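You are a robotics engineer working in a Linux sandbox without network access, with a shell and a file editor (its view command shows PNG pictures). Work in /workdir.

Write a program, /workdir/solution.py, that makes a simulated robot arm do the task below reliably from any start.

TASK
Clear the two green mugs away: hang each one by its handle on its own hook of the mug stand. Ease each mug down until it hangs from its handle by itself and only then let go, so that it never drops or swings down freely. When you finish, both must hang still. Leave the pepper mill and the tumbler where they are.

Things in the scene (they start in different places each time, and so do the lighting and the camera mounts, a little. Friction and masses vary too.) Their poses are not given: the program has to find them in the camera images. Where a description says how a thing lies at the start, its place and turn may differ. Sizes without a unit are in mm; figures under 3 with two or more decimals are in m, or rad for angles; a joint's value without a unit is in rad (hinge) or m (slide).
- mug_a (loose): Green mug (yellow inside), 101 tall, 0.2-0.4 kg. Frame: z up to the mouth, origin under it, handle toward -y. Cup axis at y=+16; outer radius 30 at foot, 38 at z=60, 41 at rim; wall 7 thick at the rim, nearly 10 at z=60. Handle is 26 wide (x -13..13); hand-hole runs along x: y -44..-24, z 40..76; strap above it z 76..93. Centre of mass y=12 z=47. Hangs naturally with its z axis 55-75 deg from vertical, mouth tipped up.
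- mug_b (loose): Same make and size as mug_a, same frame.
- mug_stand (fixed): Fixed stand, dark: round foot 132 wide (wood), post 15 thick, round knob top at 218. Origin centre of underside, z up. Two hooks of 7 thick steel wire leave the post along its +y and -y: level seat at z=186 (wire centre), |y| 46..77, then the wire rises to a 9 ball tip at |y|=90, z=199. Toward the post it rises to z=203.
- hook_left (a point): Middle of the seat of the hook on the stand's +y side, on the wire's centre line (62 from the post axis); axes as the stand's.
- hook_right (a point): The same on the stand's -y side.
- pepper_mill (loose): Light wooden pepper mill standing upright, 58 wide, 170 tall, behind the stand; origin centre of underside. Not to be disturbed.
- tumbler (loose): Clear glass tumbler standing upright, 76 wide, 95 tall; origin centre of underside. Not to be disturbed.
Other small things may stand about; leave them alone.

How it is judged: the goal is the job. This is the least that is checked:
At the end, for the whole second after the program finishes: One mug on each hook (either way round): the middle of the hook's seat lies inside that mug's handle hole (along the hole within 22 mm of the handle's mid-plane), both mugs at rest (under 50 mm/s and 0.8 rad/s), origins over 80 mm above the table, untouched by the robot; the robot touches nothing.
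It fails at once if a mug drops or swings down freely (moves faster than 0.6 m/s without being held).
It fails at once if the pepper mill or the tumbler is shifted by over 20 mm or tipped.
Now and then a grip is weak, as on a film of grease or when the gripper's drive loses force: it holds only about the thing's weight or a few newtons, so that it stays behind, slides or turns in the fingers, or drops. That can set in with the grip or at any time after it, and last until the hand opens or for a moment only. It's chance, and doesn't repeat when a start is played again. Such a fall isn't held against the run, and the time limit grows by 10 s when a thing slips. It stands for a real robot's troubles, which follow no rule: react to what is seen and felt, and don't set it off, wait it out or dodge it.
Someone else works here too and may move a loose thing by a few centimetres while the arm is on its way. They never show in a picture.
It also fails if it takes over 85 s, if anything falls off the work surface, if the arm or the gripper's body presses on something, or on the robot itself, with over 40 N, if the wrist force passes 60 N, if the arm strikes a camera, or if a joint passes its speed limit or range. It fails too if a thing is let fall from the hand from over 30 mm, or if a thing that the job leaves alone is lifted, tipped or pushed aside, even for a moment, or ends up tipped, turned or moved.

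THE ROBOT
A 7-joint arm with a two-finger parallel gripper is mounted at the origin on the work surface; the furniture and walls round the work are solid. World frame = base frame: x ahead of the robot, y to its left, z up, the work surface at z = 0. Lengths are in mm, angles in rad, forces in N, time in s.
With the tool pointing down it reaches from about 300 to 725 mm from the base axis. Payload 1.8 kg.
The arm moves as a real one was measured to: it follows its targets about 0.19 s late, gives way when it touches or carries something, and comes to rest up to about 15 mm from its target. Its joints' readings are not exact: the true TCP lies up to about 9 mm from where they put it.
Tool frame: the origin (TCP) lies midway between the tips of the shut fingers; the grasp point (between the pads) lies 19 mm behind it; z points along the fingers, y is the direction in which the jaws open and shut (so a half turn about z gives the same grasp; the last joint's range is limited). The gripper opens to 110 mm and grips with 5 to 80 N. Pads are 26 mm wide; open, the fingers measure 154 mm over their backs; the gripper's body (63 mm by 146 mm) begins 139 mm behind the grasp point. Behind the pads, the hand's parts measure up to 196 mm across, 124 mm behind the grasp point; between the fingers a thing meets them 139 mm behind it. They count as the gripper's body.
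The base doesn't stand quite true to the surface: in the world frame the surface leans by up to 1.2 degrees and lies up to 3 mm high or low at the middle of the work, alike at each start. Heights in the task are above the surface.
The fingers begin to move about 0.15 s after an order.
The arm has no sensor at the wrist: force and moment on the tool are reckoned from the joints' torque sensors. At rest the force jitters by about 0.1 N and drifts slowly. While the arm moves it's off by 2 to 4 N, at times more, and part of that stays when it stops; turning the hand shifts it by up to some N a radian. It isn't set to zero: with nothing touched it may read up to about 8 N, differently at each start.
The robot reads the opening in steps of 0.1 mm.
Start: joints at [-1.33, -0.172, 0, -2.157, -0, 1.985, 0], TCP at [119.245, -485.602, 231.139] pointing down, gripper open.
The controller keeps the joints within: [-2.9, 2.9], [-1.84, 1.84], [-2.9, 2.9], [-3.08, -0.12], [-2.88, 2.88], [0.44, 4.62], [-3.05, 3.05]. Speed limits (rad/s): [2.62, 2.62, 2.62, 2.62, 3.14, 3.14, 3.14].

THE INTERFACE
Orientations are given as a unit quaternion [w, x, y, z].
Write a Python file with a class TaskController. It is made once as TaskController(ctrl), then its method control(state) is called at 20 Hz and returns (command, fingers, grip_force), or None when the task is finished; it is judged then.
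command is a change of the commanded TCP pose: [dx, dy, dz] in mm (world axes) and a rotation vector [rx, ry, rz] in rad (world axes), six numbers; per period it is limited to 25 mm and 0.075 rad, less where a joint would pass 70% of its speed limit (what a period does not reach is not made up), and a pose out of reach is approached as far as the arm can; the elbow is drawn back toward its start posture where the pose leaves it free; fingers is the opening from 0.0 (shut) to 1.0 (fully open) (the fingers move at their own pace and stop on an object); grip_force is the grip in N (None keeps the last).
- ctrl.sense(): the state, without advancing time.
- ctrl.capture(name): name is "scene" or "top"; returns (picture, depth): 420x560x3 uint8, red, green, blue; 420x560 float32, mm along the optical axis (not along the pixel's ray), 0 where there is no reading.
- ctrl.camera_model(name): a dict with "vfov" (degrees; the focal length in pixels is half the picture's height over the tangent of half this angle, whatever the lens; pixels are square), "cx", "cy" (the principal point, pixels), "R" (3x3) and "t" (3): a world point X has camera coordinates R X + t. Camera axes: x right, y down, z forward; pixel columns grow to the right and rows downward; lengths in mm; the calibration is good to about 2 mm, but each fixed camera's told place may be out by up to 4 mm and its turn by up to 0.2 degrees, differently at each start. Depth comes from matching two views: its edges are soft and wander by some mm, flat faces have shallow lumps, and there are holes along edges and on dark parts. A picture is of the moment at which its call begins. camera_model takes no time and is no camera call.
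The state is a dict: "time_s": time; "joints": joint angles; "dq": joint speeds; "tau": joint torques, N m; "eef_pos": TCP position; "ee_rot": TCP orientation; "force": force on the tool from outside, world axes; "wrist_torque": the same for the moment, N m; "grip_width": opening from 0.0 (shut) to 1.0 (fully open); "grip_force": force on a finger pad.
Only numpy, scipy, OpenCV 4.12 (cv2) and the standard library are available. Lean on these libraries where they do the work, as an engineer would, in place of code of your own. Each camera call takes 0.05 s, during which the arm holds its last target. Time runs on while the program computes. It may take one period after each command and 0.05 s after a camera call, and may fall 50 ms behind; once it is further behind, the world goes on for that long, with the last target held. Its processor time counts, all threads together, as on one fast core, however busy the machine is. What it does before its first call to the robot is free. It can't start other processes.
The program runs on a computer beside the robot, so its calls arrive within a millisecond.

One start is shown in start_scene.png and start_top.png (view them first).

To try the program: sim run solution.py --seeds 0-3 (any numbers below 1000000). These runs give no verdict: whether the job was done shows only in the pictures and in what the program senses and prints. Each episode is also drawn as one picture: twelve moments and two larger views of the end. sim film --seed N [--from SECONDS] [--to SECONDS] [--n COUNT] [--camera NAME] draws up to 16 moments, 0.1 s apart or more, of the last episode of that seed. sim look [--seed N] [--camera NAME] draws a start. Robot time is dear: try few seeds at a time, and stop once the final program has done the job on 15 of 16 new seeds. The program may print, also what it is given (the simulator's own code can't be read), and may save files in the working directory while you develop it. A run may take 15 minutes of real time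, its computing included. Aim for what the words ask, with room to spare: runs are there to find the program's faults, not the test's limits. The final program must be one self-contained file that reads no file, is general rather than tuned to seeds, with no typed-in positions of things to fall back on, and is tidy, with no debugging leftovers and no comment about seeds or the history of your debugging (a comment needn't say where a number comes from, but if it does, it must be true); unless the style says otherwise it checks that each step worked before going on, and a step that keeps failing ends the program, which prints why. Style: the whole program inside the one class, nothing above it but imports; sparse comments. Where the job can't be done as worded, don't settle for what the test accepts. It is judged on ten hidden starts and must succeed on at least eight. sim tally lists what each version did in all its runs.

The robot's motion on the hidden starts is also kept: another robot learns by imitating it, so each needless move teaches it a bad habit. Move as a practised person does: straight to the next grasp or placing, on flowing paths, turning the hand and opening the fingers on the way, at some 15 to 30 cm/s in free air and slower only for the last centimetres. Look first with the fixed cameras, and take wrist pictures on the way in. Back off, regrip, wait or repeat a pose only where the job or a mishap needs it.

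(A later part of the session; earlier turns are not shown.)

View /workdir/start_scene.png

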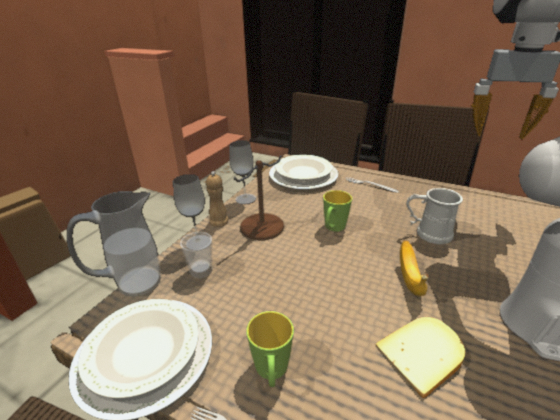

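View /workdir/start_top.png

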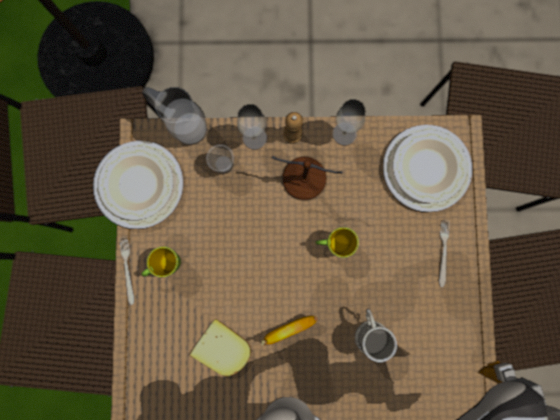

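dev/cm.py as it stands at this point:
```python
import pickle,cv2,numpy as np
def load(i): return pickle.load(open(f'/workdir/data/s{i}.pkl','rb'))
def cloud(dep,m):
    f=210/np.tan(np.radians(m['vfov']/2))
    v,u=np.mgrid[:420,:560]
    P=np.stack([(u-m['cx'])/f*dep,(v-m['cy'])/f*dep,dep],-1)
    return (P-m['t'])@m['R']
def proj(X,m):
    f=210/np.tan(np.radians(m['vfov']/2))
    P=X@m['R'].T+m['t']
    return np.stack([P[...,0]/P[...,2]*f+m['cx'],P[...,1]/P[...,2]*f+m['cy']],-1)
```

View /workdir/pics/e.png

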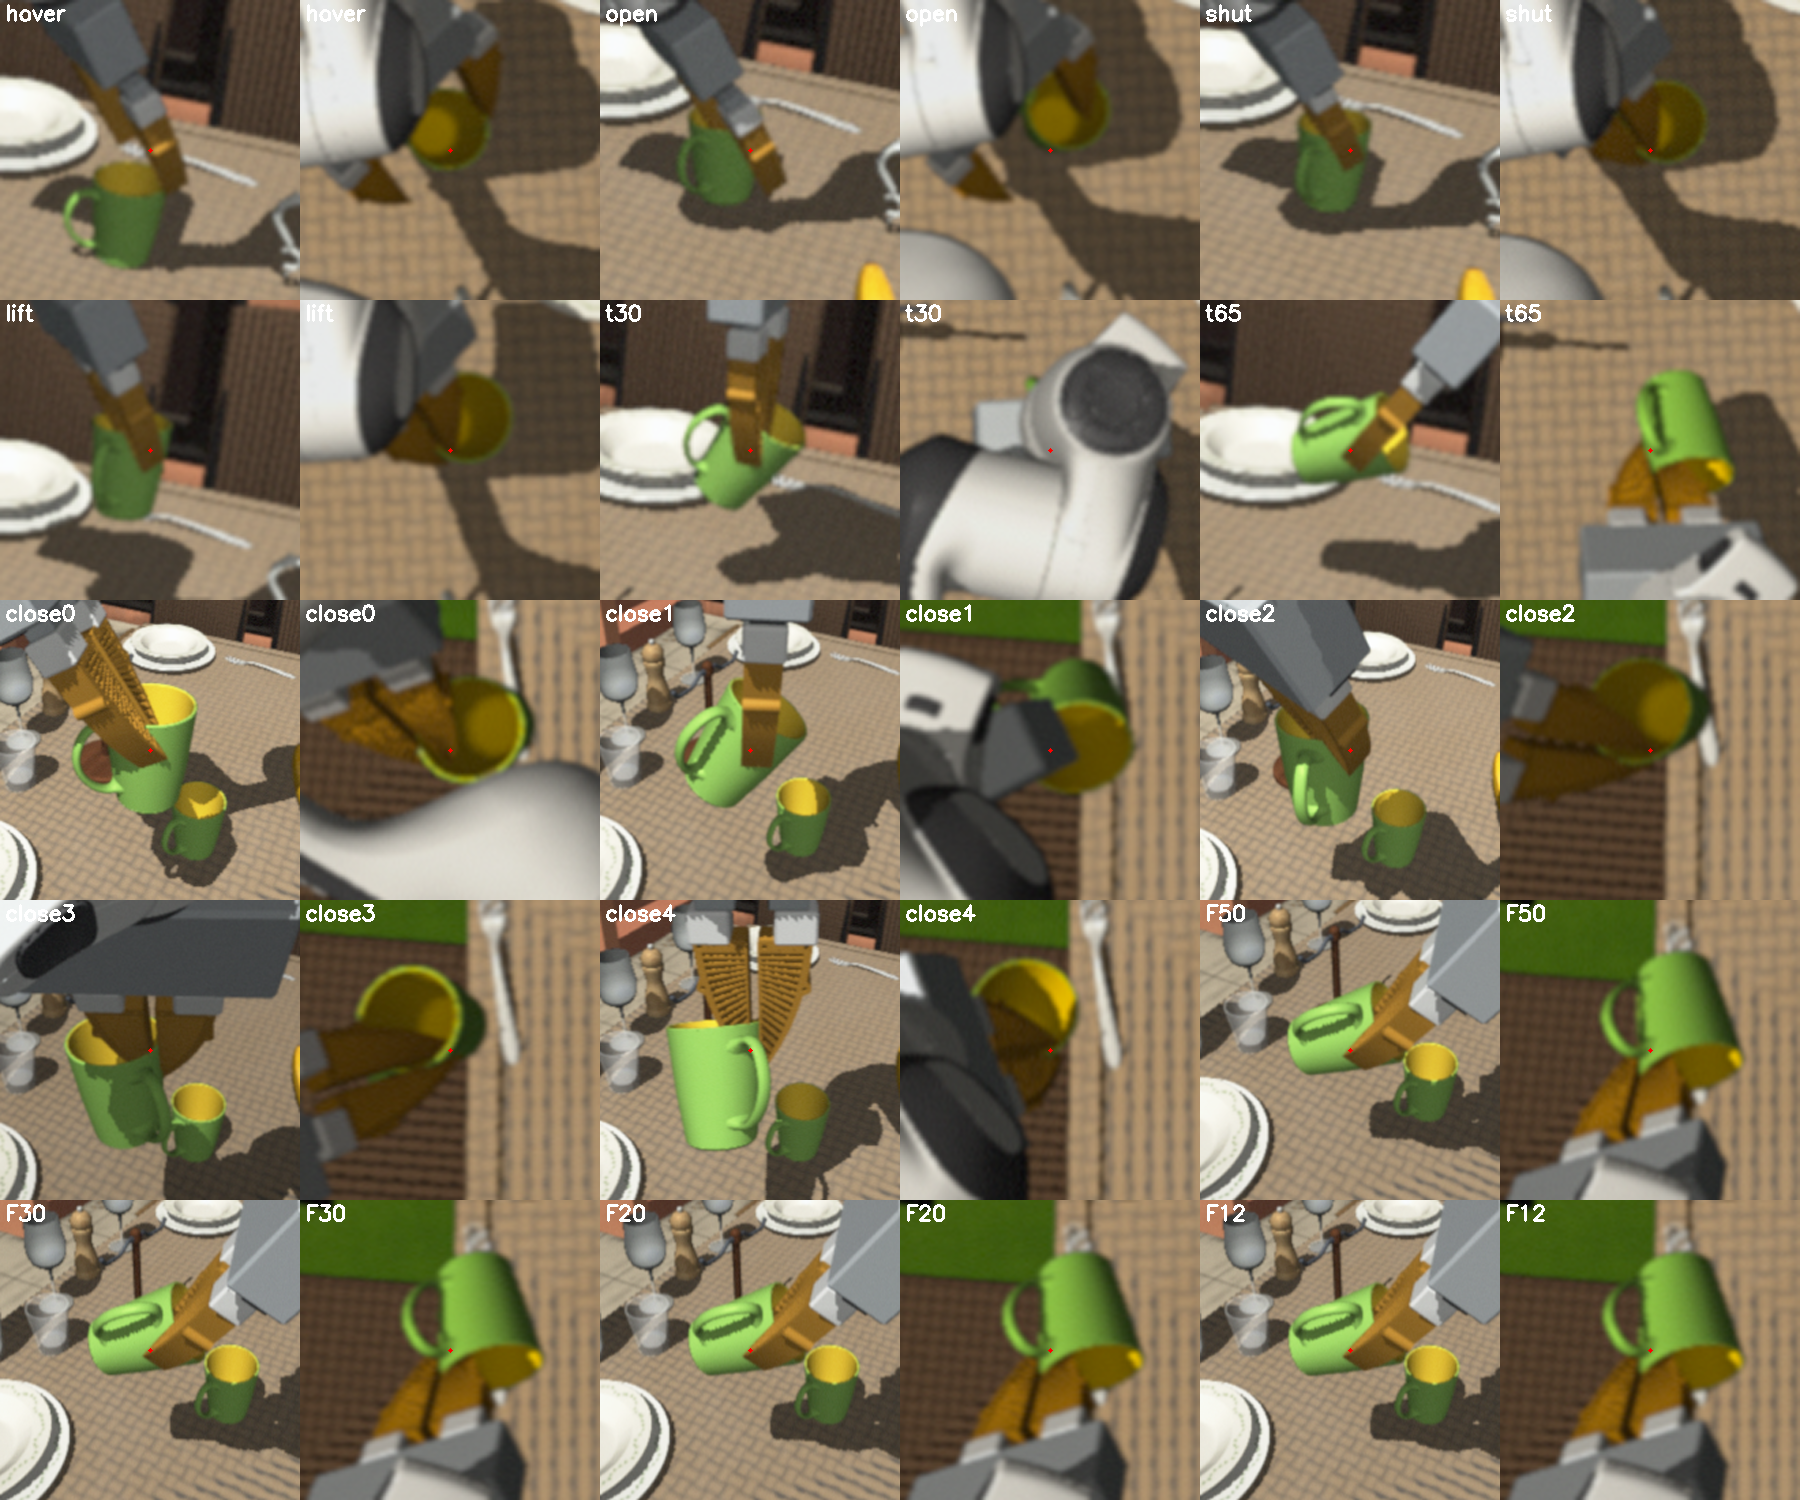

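```bash
cd /workdir; cat >> dev/cm.py <<'E'
from scipy.spatial.transform import Rotation as Rot
np.set_printoptions(precision=2,suppress=True,linewidth=200)
def fkj(q):
    a=[0,0,0,82.5,-82.5,0,88]; d=[333,0,316,0,384,0,0]; al=np.array([0,-1,1,1,-1,1,1])*np.pi/2
    T=np.eye(4); Z=[];O=[]
    for i in range(7):
        c,s,ca,sa=np.cos(q[i]),np.sin(q[i]),np.cos(al[i]),np.sin(al[i])
        T=T@np.array([[c,-s,0,a[i]],[s*ca,c*ca,-sa,-sa*d[i]],[s*sa,c*sa,ca,ca*d[i]],[0,0,0,1]])
        Z.append(T[:3,2]);O.append(T[:3,3])
    p=T[:3,3]+348.3*T[:3,2]; Z=np.array(Z)
    return p,T[:3,:3],np.vstack([np.cross(Z,p-np.array(O)).T,Z.T])
E
cat > dev/id.py <<'E'
from cm import *
log,pics,M=pickle.load(open('/workdir/data/e1.pkl','rb'))
np.set_printoptions(precision=4)
W=np.array([1,1,1,300,300,300.])
for dl in (1,2,3):
  A=[];b=[]
  for k in range(4,len(log)-1):
    l=log[k]; c=log[k-dl]
    if log[k+1]['time_s']-log[k-3]['time_s']>.21: continue
    p,R,J=fkj(l['joints']); dq=l['dq']; ddq=(log[k+1]['dq']-log[k-1]['dq'])/.1
    e=np.r_[c['cp']-p,Rot.from_matrix(c['cR']@R.T).as_rotvec()]
    if (abs(dq)>.015).sum()<6: continue
    w=np.r_[0,0,3.5e-3*(l['time_s']>8.7),0,0,0]; g=J.T@w
    A.append(np.hstack([J*dq,J*np.tanh(dq/.01),J*g,J*ddq])*W[:,None]); b.append(e*W)
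  A=np.vstack(A);b=np.concatenate(b); x=np.linalg.lstsq(A,b,rcond=None)[0]
  print(dl,len(b)//6,(b-A@x).reshape(-1,6).std(0)); print(x.reshape(4,7))
# finger outline
for tag,st,im in pics:
    if tag=='close4':
        R=Rot.from_quat(st['ee_rot'],scalar_first=True).as_matrix()
        y,z=np.meshgrid(np.arange(-110,110,.25),np.arange(-240,30,.25))
        out=[]
        for x0 in (13,):
            uv=proj(np.stack([y*0+x0,y,z],-1)@R.T+st['eef_pos'],M['scene']).astype(np.float32)
            t=cv2.remap(im['scene'][0][...,::-1].copy(),uv[...,0],uv[...,1],cv2.INTER_CUBIC)
            t[(np.round(y*4)%80==0)|(np.round(z*4)%80==0)]=(255,0,0); t[(y==0)|(z==0)]=(0,0,255); out.append(t)
        cv2.imwrite('/workdir/pics/e.png',np.hstack(out))
E
python3 dev/id.py
```

View /workdir/pics/e.png

```text
1 335 [5.5163 6.6701 7.7792 5.9057 6.9241 3.7641]
[[ 0.1765  0.1404  0.1567  0.1861  0.1806  0.1398  0.1706]
 [ 0.0017  0.0125  0.0028 -0.0046  0.017   0.011   0.0219]
 [ 0.      0.0094 -0.0369 -0.0062  0.02    0.0233  0.    ]
 [ 0.01    0.0156  0.0119  0.0145  0.0095  0.0102  0.0084]]
2 335 [4.8412 6.2577 6.9717 5.1644 6.0638 3.5615]
[[ 0.128   0.1093  0.1058  0.1539  0.1352  0.1049  0.1238]
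 [ 0.0019  0.0111  0.0033 -0.0061  0.0169  0.009   0.0215]
 [ 0.      0.0096 -0.0344 -0.0066  0.0228  0.024   0.    ]
 [ 0.0052  0.0146  0.0063  0.013   0.0033  0.0084  0.0008]]
3 335 [4.3215 5.9343 6.389  4.5952 5.4027 3.4431]
[[ 0.0789  0.0767  0.055   0.1202  0.088   0.0686  0.0755]
 [ 0.0021  0.0097  0.0035 -0.0077  0.0168  0.0069  0.0212]
 [ 0.      0.0098 -0.0327 -0.0071  0.0251  0.0247  0.    ]
 [ 0.0017  0.0139  0.0025  0.0117 -0.0013  0.0072 -0.0048]]
```

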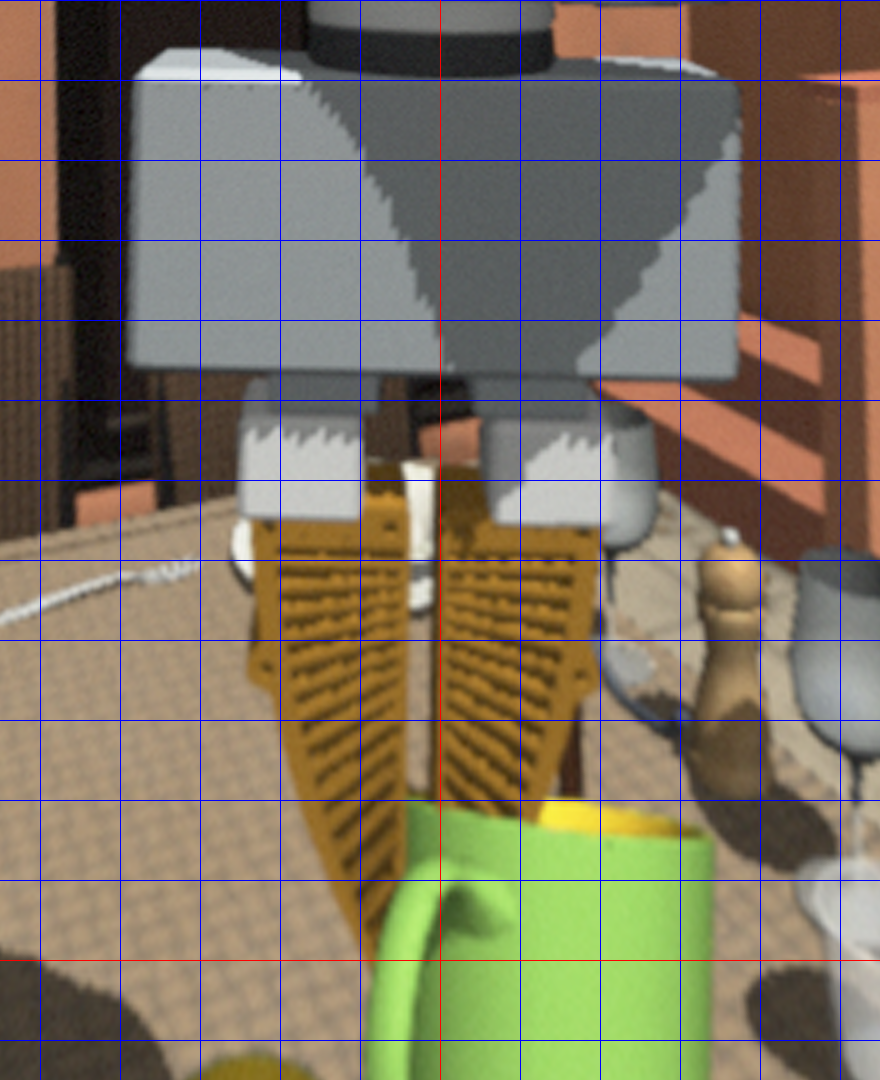

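```bash
cd /workdir; cat > dev/id.py <<'E'
from cm import *
from scipy.optimize import least_squares
log,pics,M=pickle.load(open('/workdir/data/e1.pkl','rb'))
np.set_printoptions(precision=3)
W=np.array([1,1,1,.3,.3,.3])*1000
for dl in (1,2,3):
  Js=[];E=[];DQ=[];DD=[];G=[]
  for k in range(4,len(log)-1):
    l=log[k]; c=log[k-dl]
    if log[k+1]['time_s']-log[k-3]['time_s']>.21: continue
    p,R,J=fkj(l['joints']); J[:3]/=1000; dq=l['dq']; ddq=(log[k+1]['dq']-log[k-1]['dq'])/.1
    if (abs(dq)>.015).sum()<6: continue
    Js.append(J);E.append(np.r_[(c['cp']-p)/1000,Rot.from_matrix(c['cR']@R.T).as_rotvec()]);DQ.append(dq);DD.append(ddq);G.append(J[2]*3.5*(l['time_s']>8.7))
  Js,E,DQ,DD,G=map(np.array,(Js,E,DQ,DD,G)); Jt=Js.transpose(0,2,1)
  def res(x):
    x=np.exp(x)
    K=np.diag(x[:7])+Jt*np.repeat(x[7:9],3)@Js; D=np.diag(x[9:16])+Jt*np.repeat(x[16:18],3)@Js
    Mm=np.diag(x[25:32])+Jt*np.repeat([x[32],0],3)@Js
    t=(D@DQ[...,None]+Mm@DD[...,None])[...,0]+x[18:25]*np.tanh(DQ/.01)+G
    return ((E-(Js@np.linalg.solve(K,t[...,None]))[...,0])*W).ravel()
  x0=np.log([40,30,50,25,35,25,10,750,15,4,6,5,5,3,2,1,37,2,1,1,1,1,.5,.5,.3,1,1,1,.5,.1,.1,.05,2])
  r=least_squares(lambda x:np.r_[res(x),(x-x0)*2],x0); x=np.exp(r.x)
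  print(dl,res(x0).reshape(-1,6).std(0),res(r.x).reshape(-1,6).std(0)); print(x[:9],x[9:18],x[18:25],x[25:],sep='\n')
E
python3 dev/id.py
```

```text
1 [ 6.767 11.106 10.444  6.628  5.83  10.536] [3.473 4.996 6.375 4.198 3.44  3.507]
[370.698  82.862 361.456   4.099 325.944  57.976 115.191 304.444   6.751]
[89.283 18.631 63.903  3.06  60.693  8.987 20.969 13.406  0.035]
[0.507 1.779 1.252 0.033 6.844 1.674 2.641]
[4.086 2.421 4.903 0.016 2.672 0.392 1.037 4.009]
2 [5.646 8.611 9.025 6.828 4.915 4.454] [3.329 4.653 5.875 3.996 3.248 3.265]
[411.283  85.921 303.015  11.61  262.615  62.133  87.942 309.905   7.117]
[76.892 15.071 37.561  4.843 35.454  6.431 11.748  4.825  0.046]
[0.452 1.917 1.058 0.028 5.778 1.826 2.059]
[1.672 1.822 2.005 0.019 0.126 0.17  0.075 4.307]
3 [5.358 7.136 8.094 8.299 7.532 5.615] [3.435 4.444 5.584 3.871 3.339 3.265]
[435.482  76.931 204.111  18.645 163.175  65.3    50.085 324.94    7.312]
[58.302  9.334 12.648  5.782 13.031  3.234  4.162  1.112  0.055]
[0.438 1.773 0.914 0.022 3.979 1.966 1.281]
[0.329 1.275 1.076 0.016 0.031 0.048 0.007 4.697]
```

```bash
cd /workdir; sed -i "s/if (abs(dq)>.015).sum()<6: continue/if (abs(dq)>.012).sum()<6 or l['time_s']>33.5: continue/" dev/id.py; python3 dev/id.py; python3 - <<'E'
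import sys; sys.path.insert(0,'dev')
from cm import *
log,pics,M=pickle.load(open('/workdir/data/e1.pkl','rb'))
np.set_printoptions(precision=3)
for l in log[::4]:
    if 3<l['time_s']<7.5 or 13<l['time_s']<17 or 26.5<l['time_s']<31:
        p,R,J=fkj(l['joints']); e=np.r_[l['cp']-p,Rot.from_matrix(l['cR']@R.T).as_rotvec()]
        print('%.2f'%l['time_s'],l['joints'],(np.linalg.pinv(J)@e*1000).round(0),(l['dq']*1000).round(0))
E
```

```text
1 [6.179 9.12  9.853 3.437 5.655 9.279] [1.792 2.48  2.834 1.952 1.772 1.495]
[419.566   5.27   56.809  24.213 111.195  26.204  97.49  230.636  25.068]
[118.598   3.294  10.341   5.153  24.263   4.363  19.152  24.009   3.316]
[2.864 0.244 0.348 0.314 2.445 1.245 2.464]
[8.531 0.377 1.697 0.418 1.626 0.179 1.608 3.157]
2 [3.799 6.143 6.836 3.123 2.61  3.697] [1.607 2.22  2.588 1.692 1.611 1.266]
[444.551   4.539  74.953  22.164  96.225  34.046  99.572 234.798  25.603]
[88.924  2.883  8.921  3.762 16.377  3.958 14.634 15.12   2.242]
[3.061 0.255 0.419 0.278 2.141 1.506 2.52 ]
[3.946 0.179 1.071 0.254 0.32  0.042 0.484 2.836]
3 [2.848 4.349 4.13  3.171 5.356 3.17 ] [1.553 2.161 2.418 1.545 1.658 1.213]
[477.257   3.874  97.338  21.051  86.312  44.214 121.499 244.029  24.405]
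[60.806  2.557  6.058  2.609 10.331  2.948 11.215  6.151  0.798]
[3.344 0.259 0.512 0.27  1.999 1.82  3.118]
[1.118 0.071 0.576 0.146 0.048 0.019 0.047 2.358]
3.10 [-0.732 -0.034  0.414 -2.212 -0.386  1.97  -0.584] [ 45. 150.  51. 128. -82. -94. -50.] [ 381.  504.   91.  370. -295. -262. -152.]
3.30 [-0.656  0.064  0.421 -2.135 -0.438  1.917 -0.616] [ 39. 126.  29. 117. -64. -88. -48.] [ 356.  467.   -4.  385. -218. -260. -168.]
3.50 [-0.595  0.146  0.419 -2.064 -0.471  1.87  -0.646] [ 23.  78.  10.  80. -41. -65. -40.] [ 287.  344.  -57.  304. -114. -186. -134.]
3.70 [-0.542  0.197  0.396 -2.018 -0.484  1.846 -0.668] [  5.  25.  -2.  36. -21. -38. -25.] [ 218.  154. -162.  148.  -17.  -56.  -79.]
3.90 [-0.507  0.21   0.361 -2.003 -0.485  1.842 -0.68 ] [  2.   9.  -2.  20. -14. -31. -18.] [ 151.    8. -181.   28.   -1.   -1.  -51.]
4.10 [-0.478  0.21   0.327 -2.    -0.485  1.842 -0.688] [  2.   6.  -0.  16.  -8. -28. -16.] [ 148.    2. -157.   12.   -2.   -0.  -23.]
4.30 [-0.449  0.21   0.297 -1.999 -0.485  1.842 -0.691] [  1.   4.   0.  14.  -2. -25. -17.] [ 143.   -1. -143.    2.    3.   -1.  -13.]
4.50 [-0.421  0.21   0.27  -1.998 -0.485  1.842 -0.693] [ -0.   2.   0.  12.   3. -23. -18.] [ 128.    2. -135.    4.    1.    2.  -13.]
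4.80 [-0.389  0.21   0.236 -1.997 -0.485  1.842 -0.696] [ -2.   6.   0.   7.   7. -11. -15.] [ 58.   0. -60.   2.   1.  -0.  -3.]
5.00 [-0.372  0.211  0.219 -1.997 -0.485  1.842 -0.696] [-2. 26. -1. -9.  0. 22.  0.] [ 102.   24. -108.   -0.    0.    3.    1.]
5.20 [-0.351  0.227  0.196 -1.997 -0.485  1.846 -0.696] [ -3.  40.  -3. -26.  -8.  62.  19.] [ 107.  133. -120.  -19.    0.  110.    1.]
5.40 [-0.331  0.26   0.171 -2.007 -0.485  1.884 -0.695] [ -1.  38.  -5. -27. -15.  64.  34.] [  94.  186. -128.  -64.    1.  223.   34.]
5.60 [-0.312  0.294  0.146 -2.017 -0.485  1.921 -0.683] [  1.  22.  -4. -20. -17.  49.  30.] [  94.  150. -116.  -43.    0.  167.   56.]
5.80 [-0.293  0.317  0.124 -2.022 -0.485  1.945 -0.675] [  1.   0.  -2. -15. -12.  28.  18.] [ 90.  70. -97.   1.  -3.  61.  15.]
6.00 [-0.276  0.322  0.107 -2.022 -0.485  1.95  -0.674] [ -1.  -5.  -2. -15.  -7.  25.  14.] [ 85.   3. -84.  -1.  -2.   3.  -1.]
6.20 [-0.26   0.322  0.091 -2.022 -0.485  1.951 -0.674] [ -2.  -5.  -1. -16.  -3.  26.  11.] [ 75.  -1. -79.   0.   2.  11.  -1.]
6.40 [-0.246  0.322  0.076 -2.022 -0.485  1.952 -0.674] [ -3.  -6.  -0. -16.   1.  27.   8.] [ 67.   1. -71.  -0.   2.   7.   1.]
6.60 [-0.232  0.322  0.062 -2.022 -0.485  1.954 -0.674] [ -4.  -6.   0. -16.   5.  27.   6.] [ 64.   2. -69.  -2.   1.   9.  -0.]
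6.90 [-0.216  0.322  0.046 -2.022 -0.485  1.955 -0.674] [ -5.  -6.   1. -16.  10.  27.   2.] [ 30.   0. -30.  -2.   1.   2.   0.]
7.10 [-0.208  0.322  0.037 -2.022 -0.484  1.959 -0.674] [ -5.  -7.   2. -16.  12.  25.   1.] [ 45.  -1. -54.   0.   7.  32.  -0.]
7.30 [-0.197  0.32   0.024 -2.021 -0.482  1.964 -0.673] [ -5.  -5.   3. -18.  13.  20.  -3.] [  67.  -48. -111.   19.    1.   16.  -15.]
13.10 [-0.183 -0.093 -0.072 -2.159 -0.024  2.036 -0.26 ] [ -1. -36.  -1. -30.  13.  24.   9.] [-20.   1.  21.   3.   4.  -1.   0.]
13.40 [-0.188 -0.093 -0.067 -2.159 -0.023  2.036 -0.26 ] [ -2. -51.  -3. -50.  16.  46.   5.] [-11.  -1.   6.  -0.   3.   6.   1.]
13.60 [-0.191 -0.098 -0.065 -2.17  -0.019  2.056 -0.26 ] [  -4. -105.   -8. -120.   27.  113.  -10.] [ -20.  -80.    2. -148.   39.  243.   -0.]
13.80 [-0.197 -0.132 -0.065 -2.225 -0.006  2.135 -0.26 ] [  -5. -155.  -14. -185.   39.  170.  -37.] [ -40. -258.   -1. -402.   92.  526.  -10.]
14.00 [-0.206 -0.198 -0.066 -2.327  0.02   2.261 -0.279] [  -1. -177.  -24. -217.   55.  203.  -63.] [ -40. -392.  -20. -596.  176.  716. -160.]
14.20 [-0.208 -0.281 -0.078 -2.456  0.063  2.416 -0.322] [  12. -168.  -35. -213.   71.  210.  -82.] [   1. -418.  -85. -669.  257.  813. -273.]
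14.40 [-0.205 -0.36  -0.099 -2.588  0.12   2.579 -0.386] [  37. -139.  -49. -178.   87.  188.  -96.] [  72. -358. -153. -631.  309.  798. -352.]
14.60 [-0.175 -0.421 -0.139 -2.701  0.183  2.727 -0.456] [  58. -101.  -58. -123.   81.  139.  -89.] [ 211. -254. -235. -487.  296.  658. -332.]
14.80 [-0.131 -0.461 -0.184 -2.778  0.232  2.832 -0.512] [ 44. -65. -41. -57.  43.  63. -51.] [ 199. -149. -193. -276.  180.  362. -207.]
15.00 [-0.107 -0.481 -0.207 -2.81   0.251  2.866 -0.534] [ 24. -46. -23. -25.  21.  29. -27.] [ 42. -56. -38. -54.  32.  30. -31.]
15.20 [-0.104 -0.486 -0.209 -2.812  0.254  2.867 -0.536] [ 21. -41. -20. -22.  18.  28. -25.] [  4. -10.   2.  -1.   5.   4.  -3.]
15.40 [-0.104 -0.487 -0.209 -2.812  0.254  2.867 -0.536] [ 20. -40. -20. -22.  17.  28. -24.] [-0. -0. -1. -0.  4. -0. -4.]
15.60 [-0.104 -0.487 -0.209 -2.812  0.255  2.867 -0.537] [ 20. -40. -20. -22.  17.  28. -24.] [-2. -2.  1. -3.  2.  1. -2.]
15.80 [-0.104 -0.487 -0.209 -2.812  0.256  2.867 -0.537] [ 23. -33. -20. -17.  19.  30. -24.] [-2. -0.  1.  2.  2. -1.  0.]
16.10 [-0.103 -0.487 -0.209 -2.812  0.257  2.868 -0.538] [ 22. -33. -20. -17.  18.  29. -23.] [12.  1.  2.  1.  7. 11.  1.]
16.30 [-0.102 -0.487 -0.209 -2.812  0.258  2.869 -0.538] [ 20. -33. -20. -17.  17.  28. -23.] [ 1. -0.  1.  0.  3.  1. -2.]
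16.50 [-0.102 -0.487 -0.209 -2.812  0.258  2.869 -0.538] [ 23. -26. -20. -11.  18.  30. -23.] [-0.  0. -0.  1.  1. -1. -1.]
16.70 [-0.101 -0.487 -0.209 -2.812  0.26   2.87  -0.539] [ 22. -26. -20. -11.  18.  29. -23.] [12.  1. -0.  0.  9. 10. -4.]
16.90 [-0.099 -0.487 -0.209 -2.812  0.261  2.871 -0.539] [ 21. -26. -20. -11.  17.  28. -23.] [ 2. -1. -1. -1.  1.  0. -1.]
26.70 [-0.097 -0.5   -0.21  -2.82   0.265  2.873 -0.543] [ 12. -26. -17. -14.  10.  23. -20.] [-2. -1. -1.  1. -1. -2. -2.]
26.90 [-0.097 -0.5   -0.21  -2.82   0.265  2.873 -0.543] [ 13. -24. -18. -15.  11.  25. -22.] [ 0.  1.  0. -1.  3.  1. -0.]
27.10 [-0.097 -0.5   -0.21  -2.821  0.267  2.873 -0.544] [ 16. -20. -20. -17.  13.  31. -24.] [  0.   0.  -0.  -9.   8.   4. -12.]
27.30 [-0.097 -0.5   -0.21  -2.823  0.269  2.873 -0.547] [ 20. -15. -23. -17.  16.  39. -26.] [ -1.   1.  -5. -16.  11.   0. -19.]
27.50 [-0.097 -0.5   -0.212 -2.827  0.272  2.875 -0.551] [ 25.  -9. -24. -16.  19.  46. -27.] [ -0.   2. -13. -22.  18.  29. -25.]
27.70 [-0.094 -0.498 -0.216 -2.831  0.276  2.884 -0.557] [ 29.  -5. -26. -15.  21.  48. -28.] [ 28.  24. -29. -22.  24.  51. -26.]
27.90 [-0.087 -0.492 -0.222 -2.835  0.28   2.894 -0.562] [ 29.  -4. -26. -14.  21.  48. -28.] [ 41.  33. -33. -17.  26.  52. -25.]
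28.10 [-0.079 -0.485 -0.229 -2.838  0.285  2.905 -0.567] [ 29.  -5. -26. -13.  20.  46. -28.] [ 38.  35. -31. -15.  22.  52. -27.]
28.30 [-0.071 -0.479 -0.235 -2.841  0.29   2.914 -0.572] [ 28.  -7. -25. -13.  19.  44. -27.] [ 34.  29. -30.  -9.  22.  45. -24.]
28.50 [-0.065 -0.474 -0.241 -2.842  0.293  2.922 -0.576] [ 26.  -9. -24. -12.  18.  41. -25.] [ 28.  23. -25.  -6.  14.  30. -18.]
28.70 [-0.06  -0.47  -0.245 -2.844  0.296  2.927 -0.579] [ 23. -13. -21. -11.  16.  38. -23.] [ 16.  13. -15.  -5.   7.  19.  -8.]
28.90 [-0.059 -0.468 -0.246 -2.844  0.296  2.928 -0.579] [ 19. -16. -18. -10.  13.  33. -20.] [ 1.  2. -0. -0.  0. -1.  3.]
29.10 [-0.059 -0.468 -0.246 -2.844  0.296  2.928 -0.579] [ 14. -20. -14.  -9.  10.  27. -17.] [-1. -1. -2. -2.  1.  1. -0.]
29.30 [-0.059 -0.468 -0.246 -2.844  0.296  2.928 -0.579] [  8. -26.  -9.  -7.   6.  19. -12.] [ 0.  1.  2.  0.  0. -2.  1.]
29.50 [-0.059 -0.468 -0.246 -2.844  0.296  2.928 -0.579] [  0. -32.  -2.  -4.   0.   9.  -7.] [ 0. -1. -1. -0.  1. -1. -0.]
29.70 [-0.059 -0.468 -0.246 -2.844  0.296  2.928 -0.579] [ -8. -39.   5.  -1.  -5.  -2.  -1.] [-1. -4.  1.  3.  3.  0.  0.]
29.90 [-0.059 -0.471 -0.245 -2.843  0.296  2.928 -0.579] [-16. -43.  10.   0. -10. -12.   4.] [  1. -22.  12.   8.  -0.  -0.   1.]
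30.10 [-0.061 -0.476 -0.241 -2.841  0.296  2.928 -0.579] [-20. -43.  12.   2. -12. -21.   8.] [-23. -26.  27.   4.   1.   1.  -1.]
30.30 [-0.066 -0.481 -0.236 -2.84   0.296  2.928 -0.579] [-21. -42.  13.   3. -13. -28.   9.] [-24. -20.  27.   4.   5.  -1.   0.]
30.50 [-0.071 -0.485 -0.231 -2.839  0.296  2.928 -0.579] [-21. -41.  12.   4. -12. -33.  10.] [-19. -17.  18.   2.  -2.   0.   1.]
30.70 [-0.074 -0.487 -0.228 -2.838  0.296  2.927 -0.579] [-24. -39.  15.   7. -15. -40.  13.] [-13. -10.  11.   6.   0. -10.  -2.]
30.90 [-0.08  -0.489 -0.222 -2.835  0.296  2.916 -0.579] [-125.  -55.  104.   60.  -88. -177.   94.] [-117.  -17.  106.   70.  -13. -241.   10.]
```

```bash
cd /workdir; cat > dev/id2.py <<'E'
from cm import *
from scipy.optimize import least_squares
log,pics,M=pickle.load(open('/workdir/data/e1.pkl','rb'))
np.set_printoptions(precision=4)
log=[l for l in log if l['time_s']<33]
q0=np.array([-1.33,-0.172,0,-2.157,0,1.985,0])
Q=np.array([l['joints'] for l in log]); T=np.array([l['time_s'] for l in log])
def ik(w,sc=1):
    q=q0.copy(); out=[]; p0,R0,_=fkj(q); dp=p0-log[0]['eef_pos']
    for l in log:
        for it in range(2):
            p,R,J=fkj(q); e=np.r_[l['cp']+dp-p,Rot.from_matrix(l['cR']@R.T).as_rotvec()]
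            Ji=np.linalg.pinv(J); q=q+Ji@e+(it==0)*(np.eye(7)-Ji@J)@(w*(q0-q))
        out.append(q)
    return np.array(out)
def res(w):
    qc=ik(w); qd=np.stack([np.interp(T-.19,T,qc[:,j]) for j in range(7)],1); return (qd-Q)[:,[0,2]].ravel()
r=least_squares(res,np.array([0,0,.03,0,0,0,0]),diff_step=None,max_nfev=12); print(r.x,r.fun.std())
qc=ik(r.x); pickle.dump((T,qc,Q),open('/workdir/data/qc.pkl','wb'))
for k in range(0,len(T),12): print('%.2f'%T[k],((qc[k-1]-Q[k])*1000).round(0),(log[k]['dq']*1000).round(0))
E
time python3 dev/id2.py
```

```text
[ 0.0007  0.0119  0.0308 -0.2286  0.0418  0.2066  0.004 ] 0.009628923911936593
0.00 [1203.  -83.  197.  183.   12. -419.  -32.] [ 2.  2.  1. -2.  1.  0.  1.]
0.70 [  27.  -17.    5.   26.    4.  -53. -120.] [ 139.  -18.   57.  115.   -1. -135. -504.]
1.30 [ 10. -17.   2. -14.  -2. -15. -36.] [  33.   -1.   -1.   -1.   -1.   -9. -124.]
1.90 [  51.  -61.   41. -103.  -53.   65.  -48.] [ 261. -131.  231. -301. -181.  184. -150.]
2.50 [ 57.  48.  57.  -5. -76.  20. -45.] [ 370.  109.  316.  -63. -305.    3. -121.]
3.10 [ 49. 130.  29. 112. -71. -84. -47.] [ 381.  504.   91.  370. -295. -262. -152.]
3.70 [ 27.  23. -25.  33. -17. -34. -27.] [ 218.  154. -162.  148.  -17.  -56.  -79.]
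4.30 [ 24.   3. -24.  11.   3. -22. -18.] [ 143.   -1. -143.    2.    3.   -1.  -13.]
5.00 [ 20.  19. -24.  -6.   8.  16.  -7.] [ 102.   24. -108.   -0.    0.    3.    1.]
5.60 [ 17.  21. -20. -20. -12.  50.  27.] [  94.  150. -116.  -43.    0.  167.   56.]
6.20 [  9.  -5. -12. -18.   0.  29.  11.] [ 75.  -1. -79.   0.   2.  11.  -1.]
6.90 [ -1.  -6.  -3. -18.  11.  29.   3.] [ 30.   0. -30.  -2.   1.   2.   0.]
7.50 [ -0.  -2.  -0. -20.  17.  23.  -4.] [ 52.   2. -39.  -4.  -2.  -2.   1.]
8.10 [ -4.  -2.   1. -20.  19.  24.  -9.] [ 36.   0. -38.  -3.  13.   6.  -0.]
8.80 [ -3. -60.   6.   0.  27. -51. -41.] [ 19. -60. -19.  -5.  96.  -2. -87.]
9.40 [  3. -45.   0.  31.  19. -76. -41.] [  24. -216.   -1.  171.   36. -342. -137.]
10.00 [  8. -12.  -9.   5.  13. -28. -19.] [ 1.  1. -2. -1.  2. -4. -3.]
10.60 [ 15. -12. -16.   5.  14. -27. -19.] [ 3. -0. -3. -0.  1.  1. -1.]
11.30 [ -3. -90. -16. -84.  68.  79. 109.] [  -1. -156.  -61. -103.  281.  244.  465.]
11.90 [-17. -85.  -2. -95.  77.  82.  90.] [ -72. -224.  -14. -288.  361.  327.  448.]
12.50 [-15. -37.  12. -33.  17.  28.  10.] [ -7. -13.  -0. -15.  14.  11.  20.]
13.10 [-22. -36.  21. -32.  16.  27.   8.] [-20.   1.  21.   3.   4.  -1.   0.]
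13.80 [ -23. -129.    8. -151.   43.  133.  -38.] [ -40. -258.   -1. -402.   92.  526.  -10.]
14.40 [  39. -120.  -44. -151.   88.  158.  -95.] [  72. -358. -153. -631.  309.  798. -352.]
15.00 [ 15. -43.  -9. -26.  41.  31. -40.] [ 42. -56. -38. -54.  32.  30. -31.]
15.60 [ 11. -37.  -6. -23.  37.  30. -37.] [-2. -2.  1. -3.  2.  1. -2.]
16.30 [ 12. -30.  -6. -18.  37.  30. -37.] [ 1. -0.  1.  0.  3.  1. -2.]
16.90 [ 12. -23.  -6. -12.  37.  30. -37.] [ 2. -1. -1. -1.  1.  0. -1.]
17.50 [ 12. -16.  -6.  -7.  38.  30. -37.] [ 2.  2.  1.  0.  2.  0. -2.]
18.10 [  8. -23.  -4. -12.  37.  28. -38.] [-2. -4.  0.  1.  0.  1.  0.]
18.70 [  5. -30.  -3. -17.  36.  26. -38.] [ 1. -0. -0.  2.  0.  2. -0.]
19.30 [  1. -37.  -2. -22.  35.  24. -38.] [-1. -0.  1. -2.  0. -0. -1.]
19.90 [  1. -39.   4. -24.  34.  25. -32.] [-2.  1. -1. -0. -0. -1. -1.]
20.50 [  1. -40.   9. -25.  32.  26. -26.] [-1. -1. -2.  1. -1.  1. -2.]
21.10 [  1. -40.   9. -25.  30.  27. -19.] [ 2. -2.  5. -4.  2.  2. -2.]
21.70 [  3. -38.   2. -23.  28.  26. -23.] [-1. -1.  2. -1.  0. -2. -1.]
22.30 [  4. -37.  -4. -21.  28.  25. -28.] [ 1. -1. -3. -1. -1. -0.  0.]
22.90 [  4. -35.  -5. -18.  28.  24. -33.] [ 0. -2. -2. -2.  0. -1.  0.]
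23.50 [ -0. -37.  -1. -16.  27.  17. -31.] [ 1. -7. -1. -3.  0.  3.  0.]
24.10 [ -6. -36.   4. -14.  26.  10. -29.] [ 1. -9. -2. -0. -0. -0. -0.]
24.70 [-11. -36.   9. -11.  25.   3. -27.] [-2. -9.  1.  3.  1.  1.  0.]
25.30 [ -8. -32.   7. -13.  30.  10. -32.] [-1. -0. -0. -1. -0.  1.  1.]
25.90 [ -4. -27.   5. -16.  34.  17. -36.] [-0.  2.  0. -1.  1.  1. -1.]
26.50 [ -0. -23.   1. -15.  36.  23. -38.] [-1. -2.  1. -4.  3.  0. -2.]
27.10 [  5. -19.  -3. -17.  37.  31. -40.] [  0.   0.  -0.  -9.   8.   4. -12.]
27.70 [ 22.  -4. -15. -15.  38.  48. -40.] [ 28.  24. -29. -22.  24.  51. -26.]
28.30 [ 25.  -6. -19. -14.  31.  46. -34.] [ 34.  29. -30.  -9.  22.  45. -24.]
28.90 [ 22. -14. -19. -12.  17.  38. -23.] [ 1.  2. -0. -0.  0. -1.  3.]
29.50 [  6. -29.  -7.  -7.  -1.  15.  -5.] [ 0. -1. -1. -0.  1. -1. -0.]
30.10 [-12. -41.   5.  -1. -16. -15.  11.] [-23. -26.  27.   4.   1.   1.  -1.]
30.70 [-10. -38.   2.   2. -21. -29.  17.] [-13. -10.  11.   6.   0. -10.  -2.]
31.30 [ -53.   21.   53.  177.  -89. -256.   96.] [ -288.     4.   285.   748.  -389. -1338.   410.]
31.90 [-12.  70.  15. 107. -31. -92.  26.] [  -6.  380.   53.  584.  -99. -559.   86.]
32.50 [ 29. -11.  38.  26. -20. -61.  63.] [  80.   -0.  189.   59.    1. -177.  190.]

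real	0m19.463s
user	0m19.899s
sys	0m0.092s
```

```bash
cd /workdir; cat > dev/armsim.py <<'E'
from cm import *
q00=np.array([-1.33,-0.172,0,-2.157,0,1.985,0])
class Arm:
    def __init__(s,q,load=3.,cs=1.):
        s.q=q.copy(); s.qc=q.copy(); s.dq=q*0; s.h=[q.copy()]*12; s.load=load
        s.c=np.array([.005,.008,.005,.010,.018,.027,.02])*cs; s.cp,s.cR,_=fkj(q); s.K=np.array([100,90,100,70,60,60,40.])
    def step(s,d):
        s.cp=s.cp+d[:3]; s.cR=Rot.from_rotvec(d[3:]).as_matrix()@s.cR; old=s.qc
        for it in range(2):
            p,R,J=fkj(s.qc); e=np.r_[s.cp-p,Rot.from_matrix(s.cR@R.T).as_rotvec()]; Ji=np.linalg.pinv(J)
            s.qc=s.qc+Ji@e+(it==0)*(np.eye(7)-Ji@J)@(np.array([0,0,.03,0,.04,0,0])*(q00-s.qc))
        g=-fkj(s.q)[2][2]/1000*s.load/s.K
        for k in range(10):
            s.h.append(old+(s.qc-old)*(k+1)/10); e=s.h[-8]-s.q+g
            v=np.sign(e)*np.maximum(abs(e)-s.c,0)/.135
            s.dq+=(v-s.dq)*.005/.04; s.q=s.q+s.dq*.005
        s.h=s.h[-12:]
def ik(p,R,q):
    for i in range(200):
        a,B,J=fkj(q); Ji=np.linalg.pinv(J); q=q+.3*Ji@np.r_[p-a,Rot.from_matrix(R@B.T).as_rotvec()]+(np.eye(7)-Ji@J)@(np.array([0,0,.1,0,.13,0,0])*(q00-q))
    return q
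if __name__=='__main__':
  DOWN=np.diag([1.,-1,-1])
  def mat(t,y): return Rot.from_euler('yz',[-t,y]).as_matrix()@DOWN
  C=np.array([.005,.008,.005,.010,.018,.027,.02])
  def trial(kp,ki,fc,dl,y0,yaw,cs,verbose=False):
    K=np.array([[500,y0-150,260,-.2],[540,y0-60,150,.4],[540,y0-60,150,.4],[540,y0-25,152,.4],[540,y0,145,.4],[545,y0,140,.8],[545,y0,132,.8],[545,y0,132,.8]]); Ts=[0,1.2,2.0,2.6,3.1,4.2,4.8,5.5]
    t=np.arange(0,5.5,.05); ref=np.stack([np.interp(t,Ts,K[:,j]) for j in range(4)],1)
    from scipy.ndimage import uniform_filter1d
    ref=uniform_filter1d(ref,5,axis=0,mode='nearest')
    a=Arm(ik(ref[0,:3],mat(ref[0,3],yaw),np.array([0,0,0,-2.2,0,2.2,0.])),cs=cs); cp,cR=a.cp.copy(),a.cR.copy()
    I=np.zeros(6); s=np.zeros(7); m=ref[0].copy(); hist=[ref[0]]*2; E=[]; prev=np.zeros(6); lp,lR=cp,cR; D=[]
    for r in ref:
        p,R,J=fkj(a.q); m=m+(hist[-1]-m)*.05/.19*1.0; hist.append(r)
        e=np.r_[m[:3]-p,Rot.from_matrix(mat(m[3],yaw)@R.T).as_rotvec()]; E.append(e)
        I+=ki*.05*e; u=I+kp*e
        tp=r[:3]+u[:3]; tR=Rot.from_rotvec(u[3:]).as_matrix()@mat(r[3],yaw)
        dq=np.linalg.pinv(J)@np.r_[tp-lp,Rot.from_matrix(tR@lR.T).as_rotvec()]; lp,lR=tp,tR
        s=np.clip(s+dq/(dl*C),-1,1); f=J@(fc*C*s)
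        tp=tp+f[:3]; tR=Rot.from_rotvec(f[3:]).as_matrix()@tR
        d=np.r_[tp-cp,Rot.from_matrix(tR@cR.T).as_rotvec()]; a.step(d); cp,cR=tp,tR; D.append(d)
    E=np.array(E)
    if verbose: print(np.c_[t,E[:,:3],np.degrees(E[:,3:]),np.array(D)[:,:3]][::2])
    return np.abs(E[38:,:3]).max(),np.sqrt((E[38:,:3]**2).mean()),np.degrees(np.abs(E[38:,3:]).max()),np.abs(np.diff(D,axis=0)[38:,:3]).mean()
  for P in [(0,0,0,1),(0,3,0,1),(1,4,0,1),(1.5,8,0,1),(2,8,0,1),(0,2,.7,.3),(.5,3,.7,.5),(.5,3,.7,.3),(1,4,.6,.5),(1,5,.7,1),(1,6,.5,.5),(.5,4,.9,.6)]:
    print(P,np.array([trial(*P,y,yaw,cs) for y,yaw,cs in ((-30,0,1),(100,.3,.8),(0,-.3,1.2))]).mean(0))
E
python3 dev/armsim.py
```

```text
(0, 0, 0, 1) [27.97 17.33  4.89  0.04]
(0, 3, 0, 1) [8.19 3.28 2.39 0.12]
(1, 4, 0, 1) [5.94 1.81 1.32 0.3 ]
(1.5, 8, 0, 1) [4.97 1.69 1.02 0.84]
(2, 8, 0, 1) [8.49 2.7  1.29 2.1 ]
(0, 2, 0.7, 0.3) [5.76 2.05 1.26 0.3 ]
(0.5, 3, 0.7, 0.5) [4.86 1.54 1.07 0.37]
(0.5, 3, 0.7, 0.3) [4.8  1.48 1.1  0.47]
(1, 4, 0.6, 0.5) [4.11 1.15 0.96 0.55]
(1, 5, 0.7, 1) [4.35 1.3  1.01 0.52]
(1, 6, 0.5, 0.5) [4.57 1.28 1.   0.58]
(0.5, 4, 0.9, 0.6) [4.94 1.5  1.12 0.45]
```

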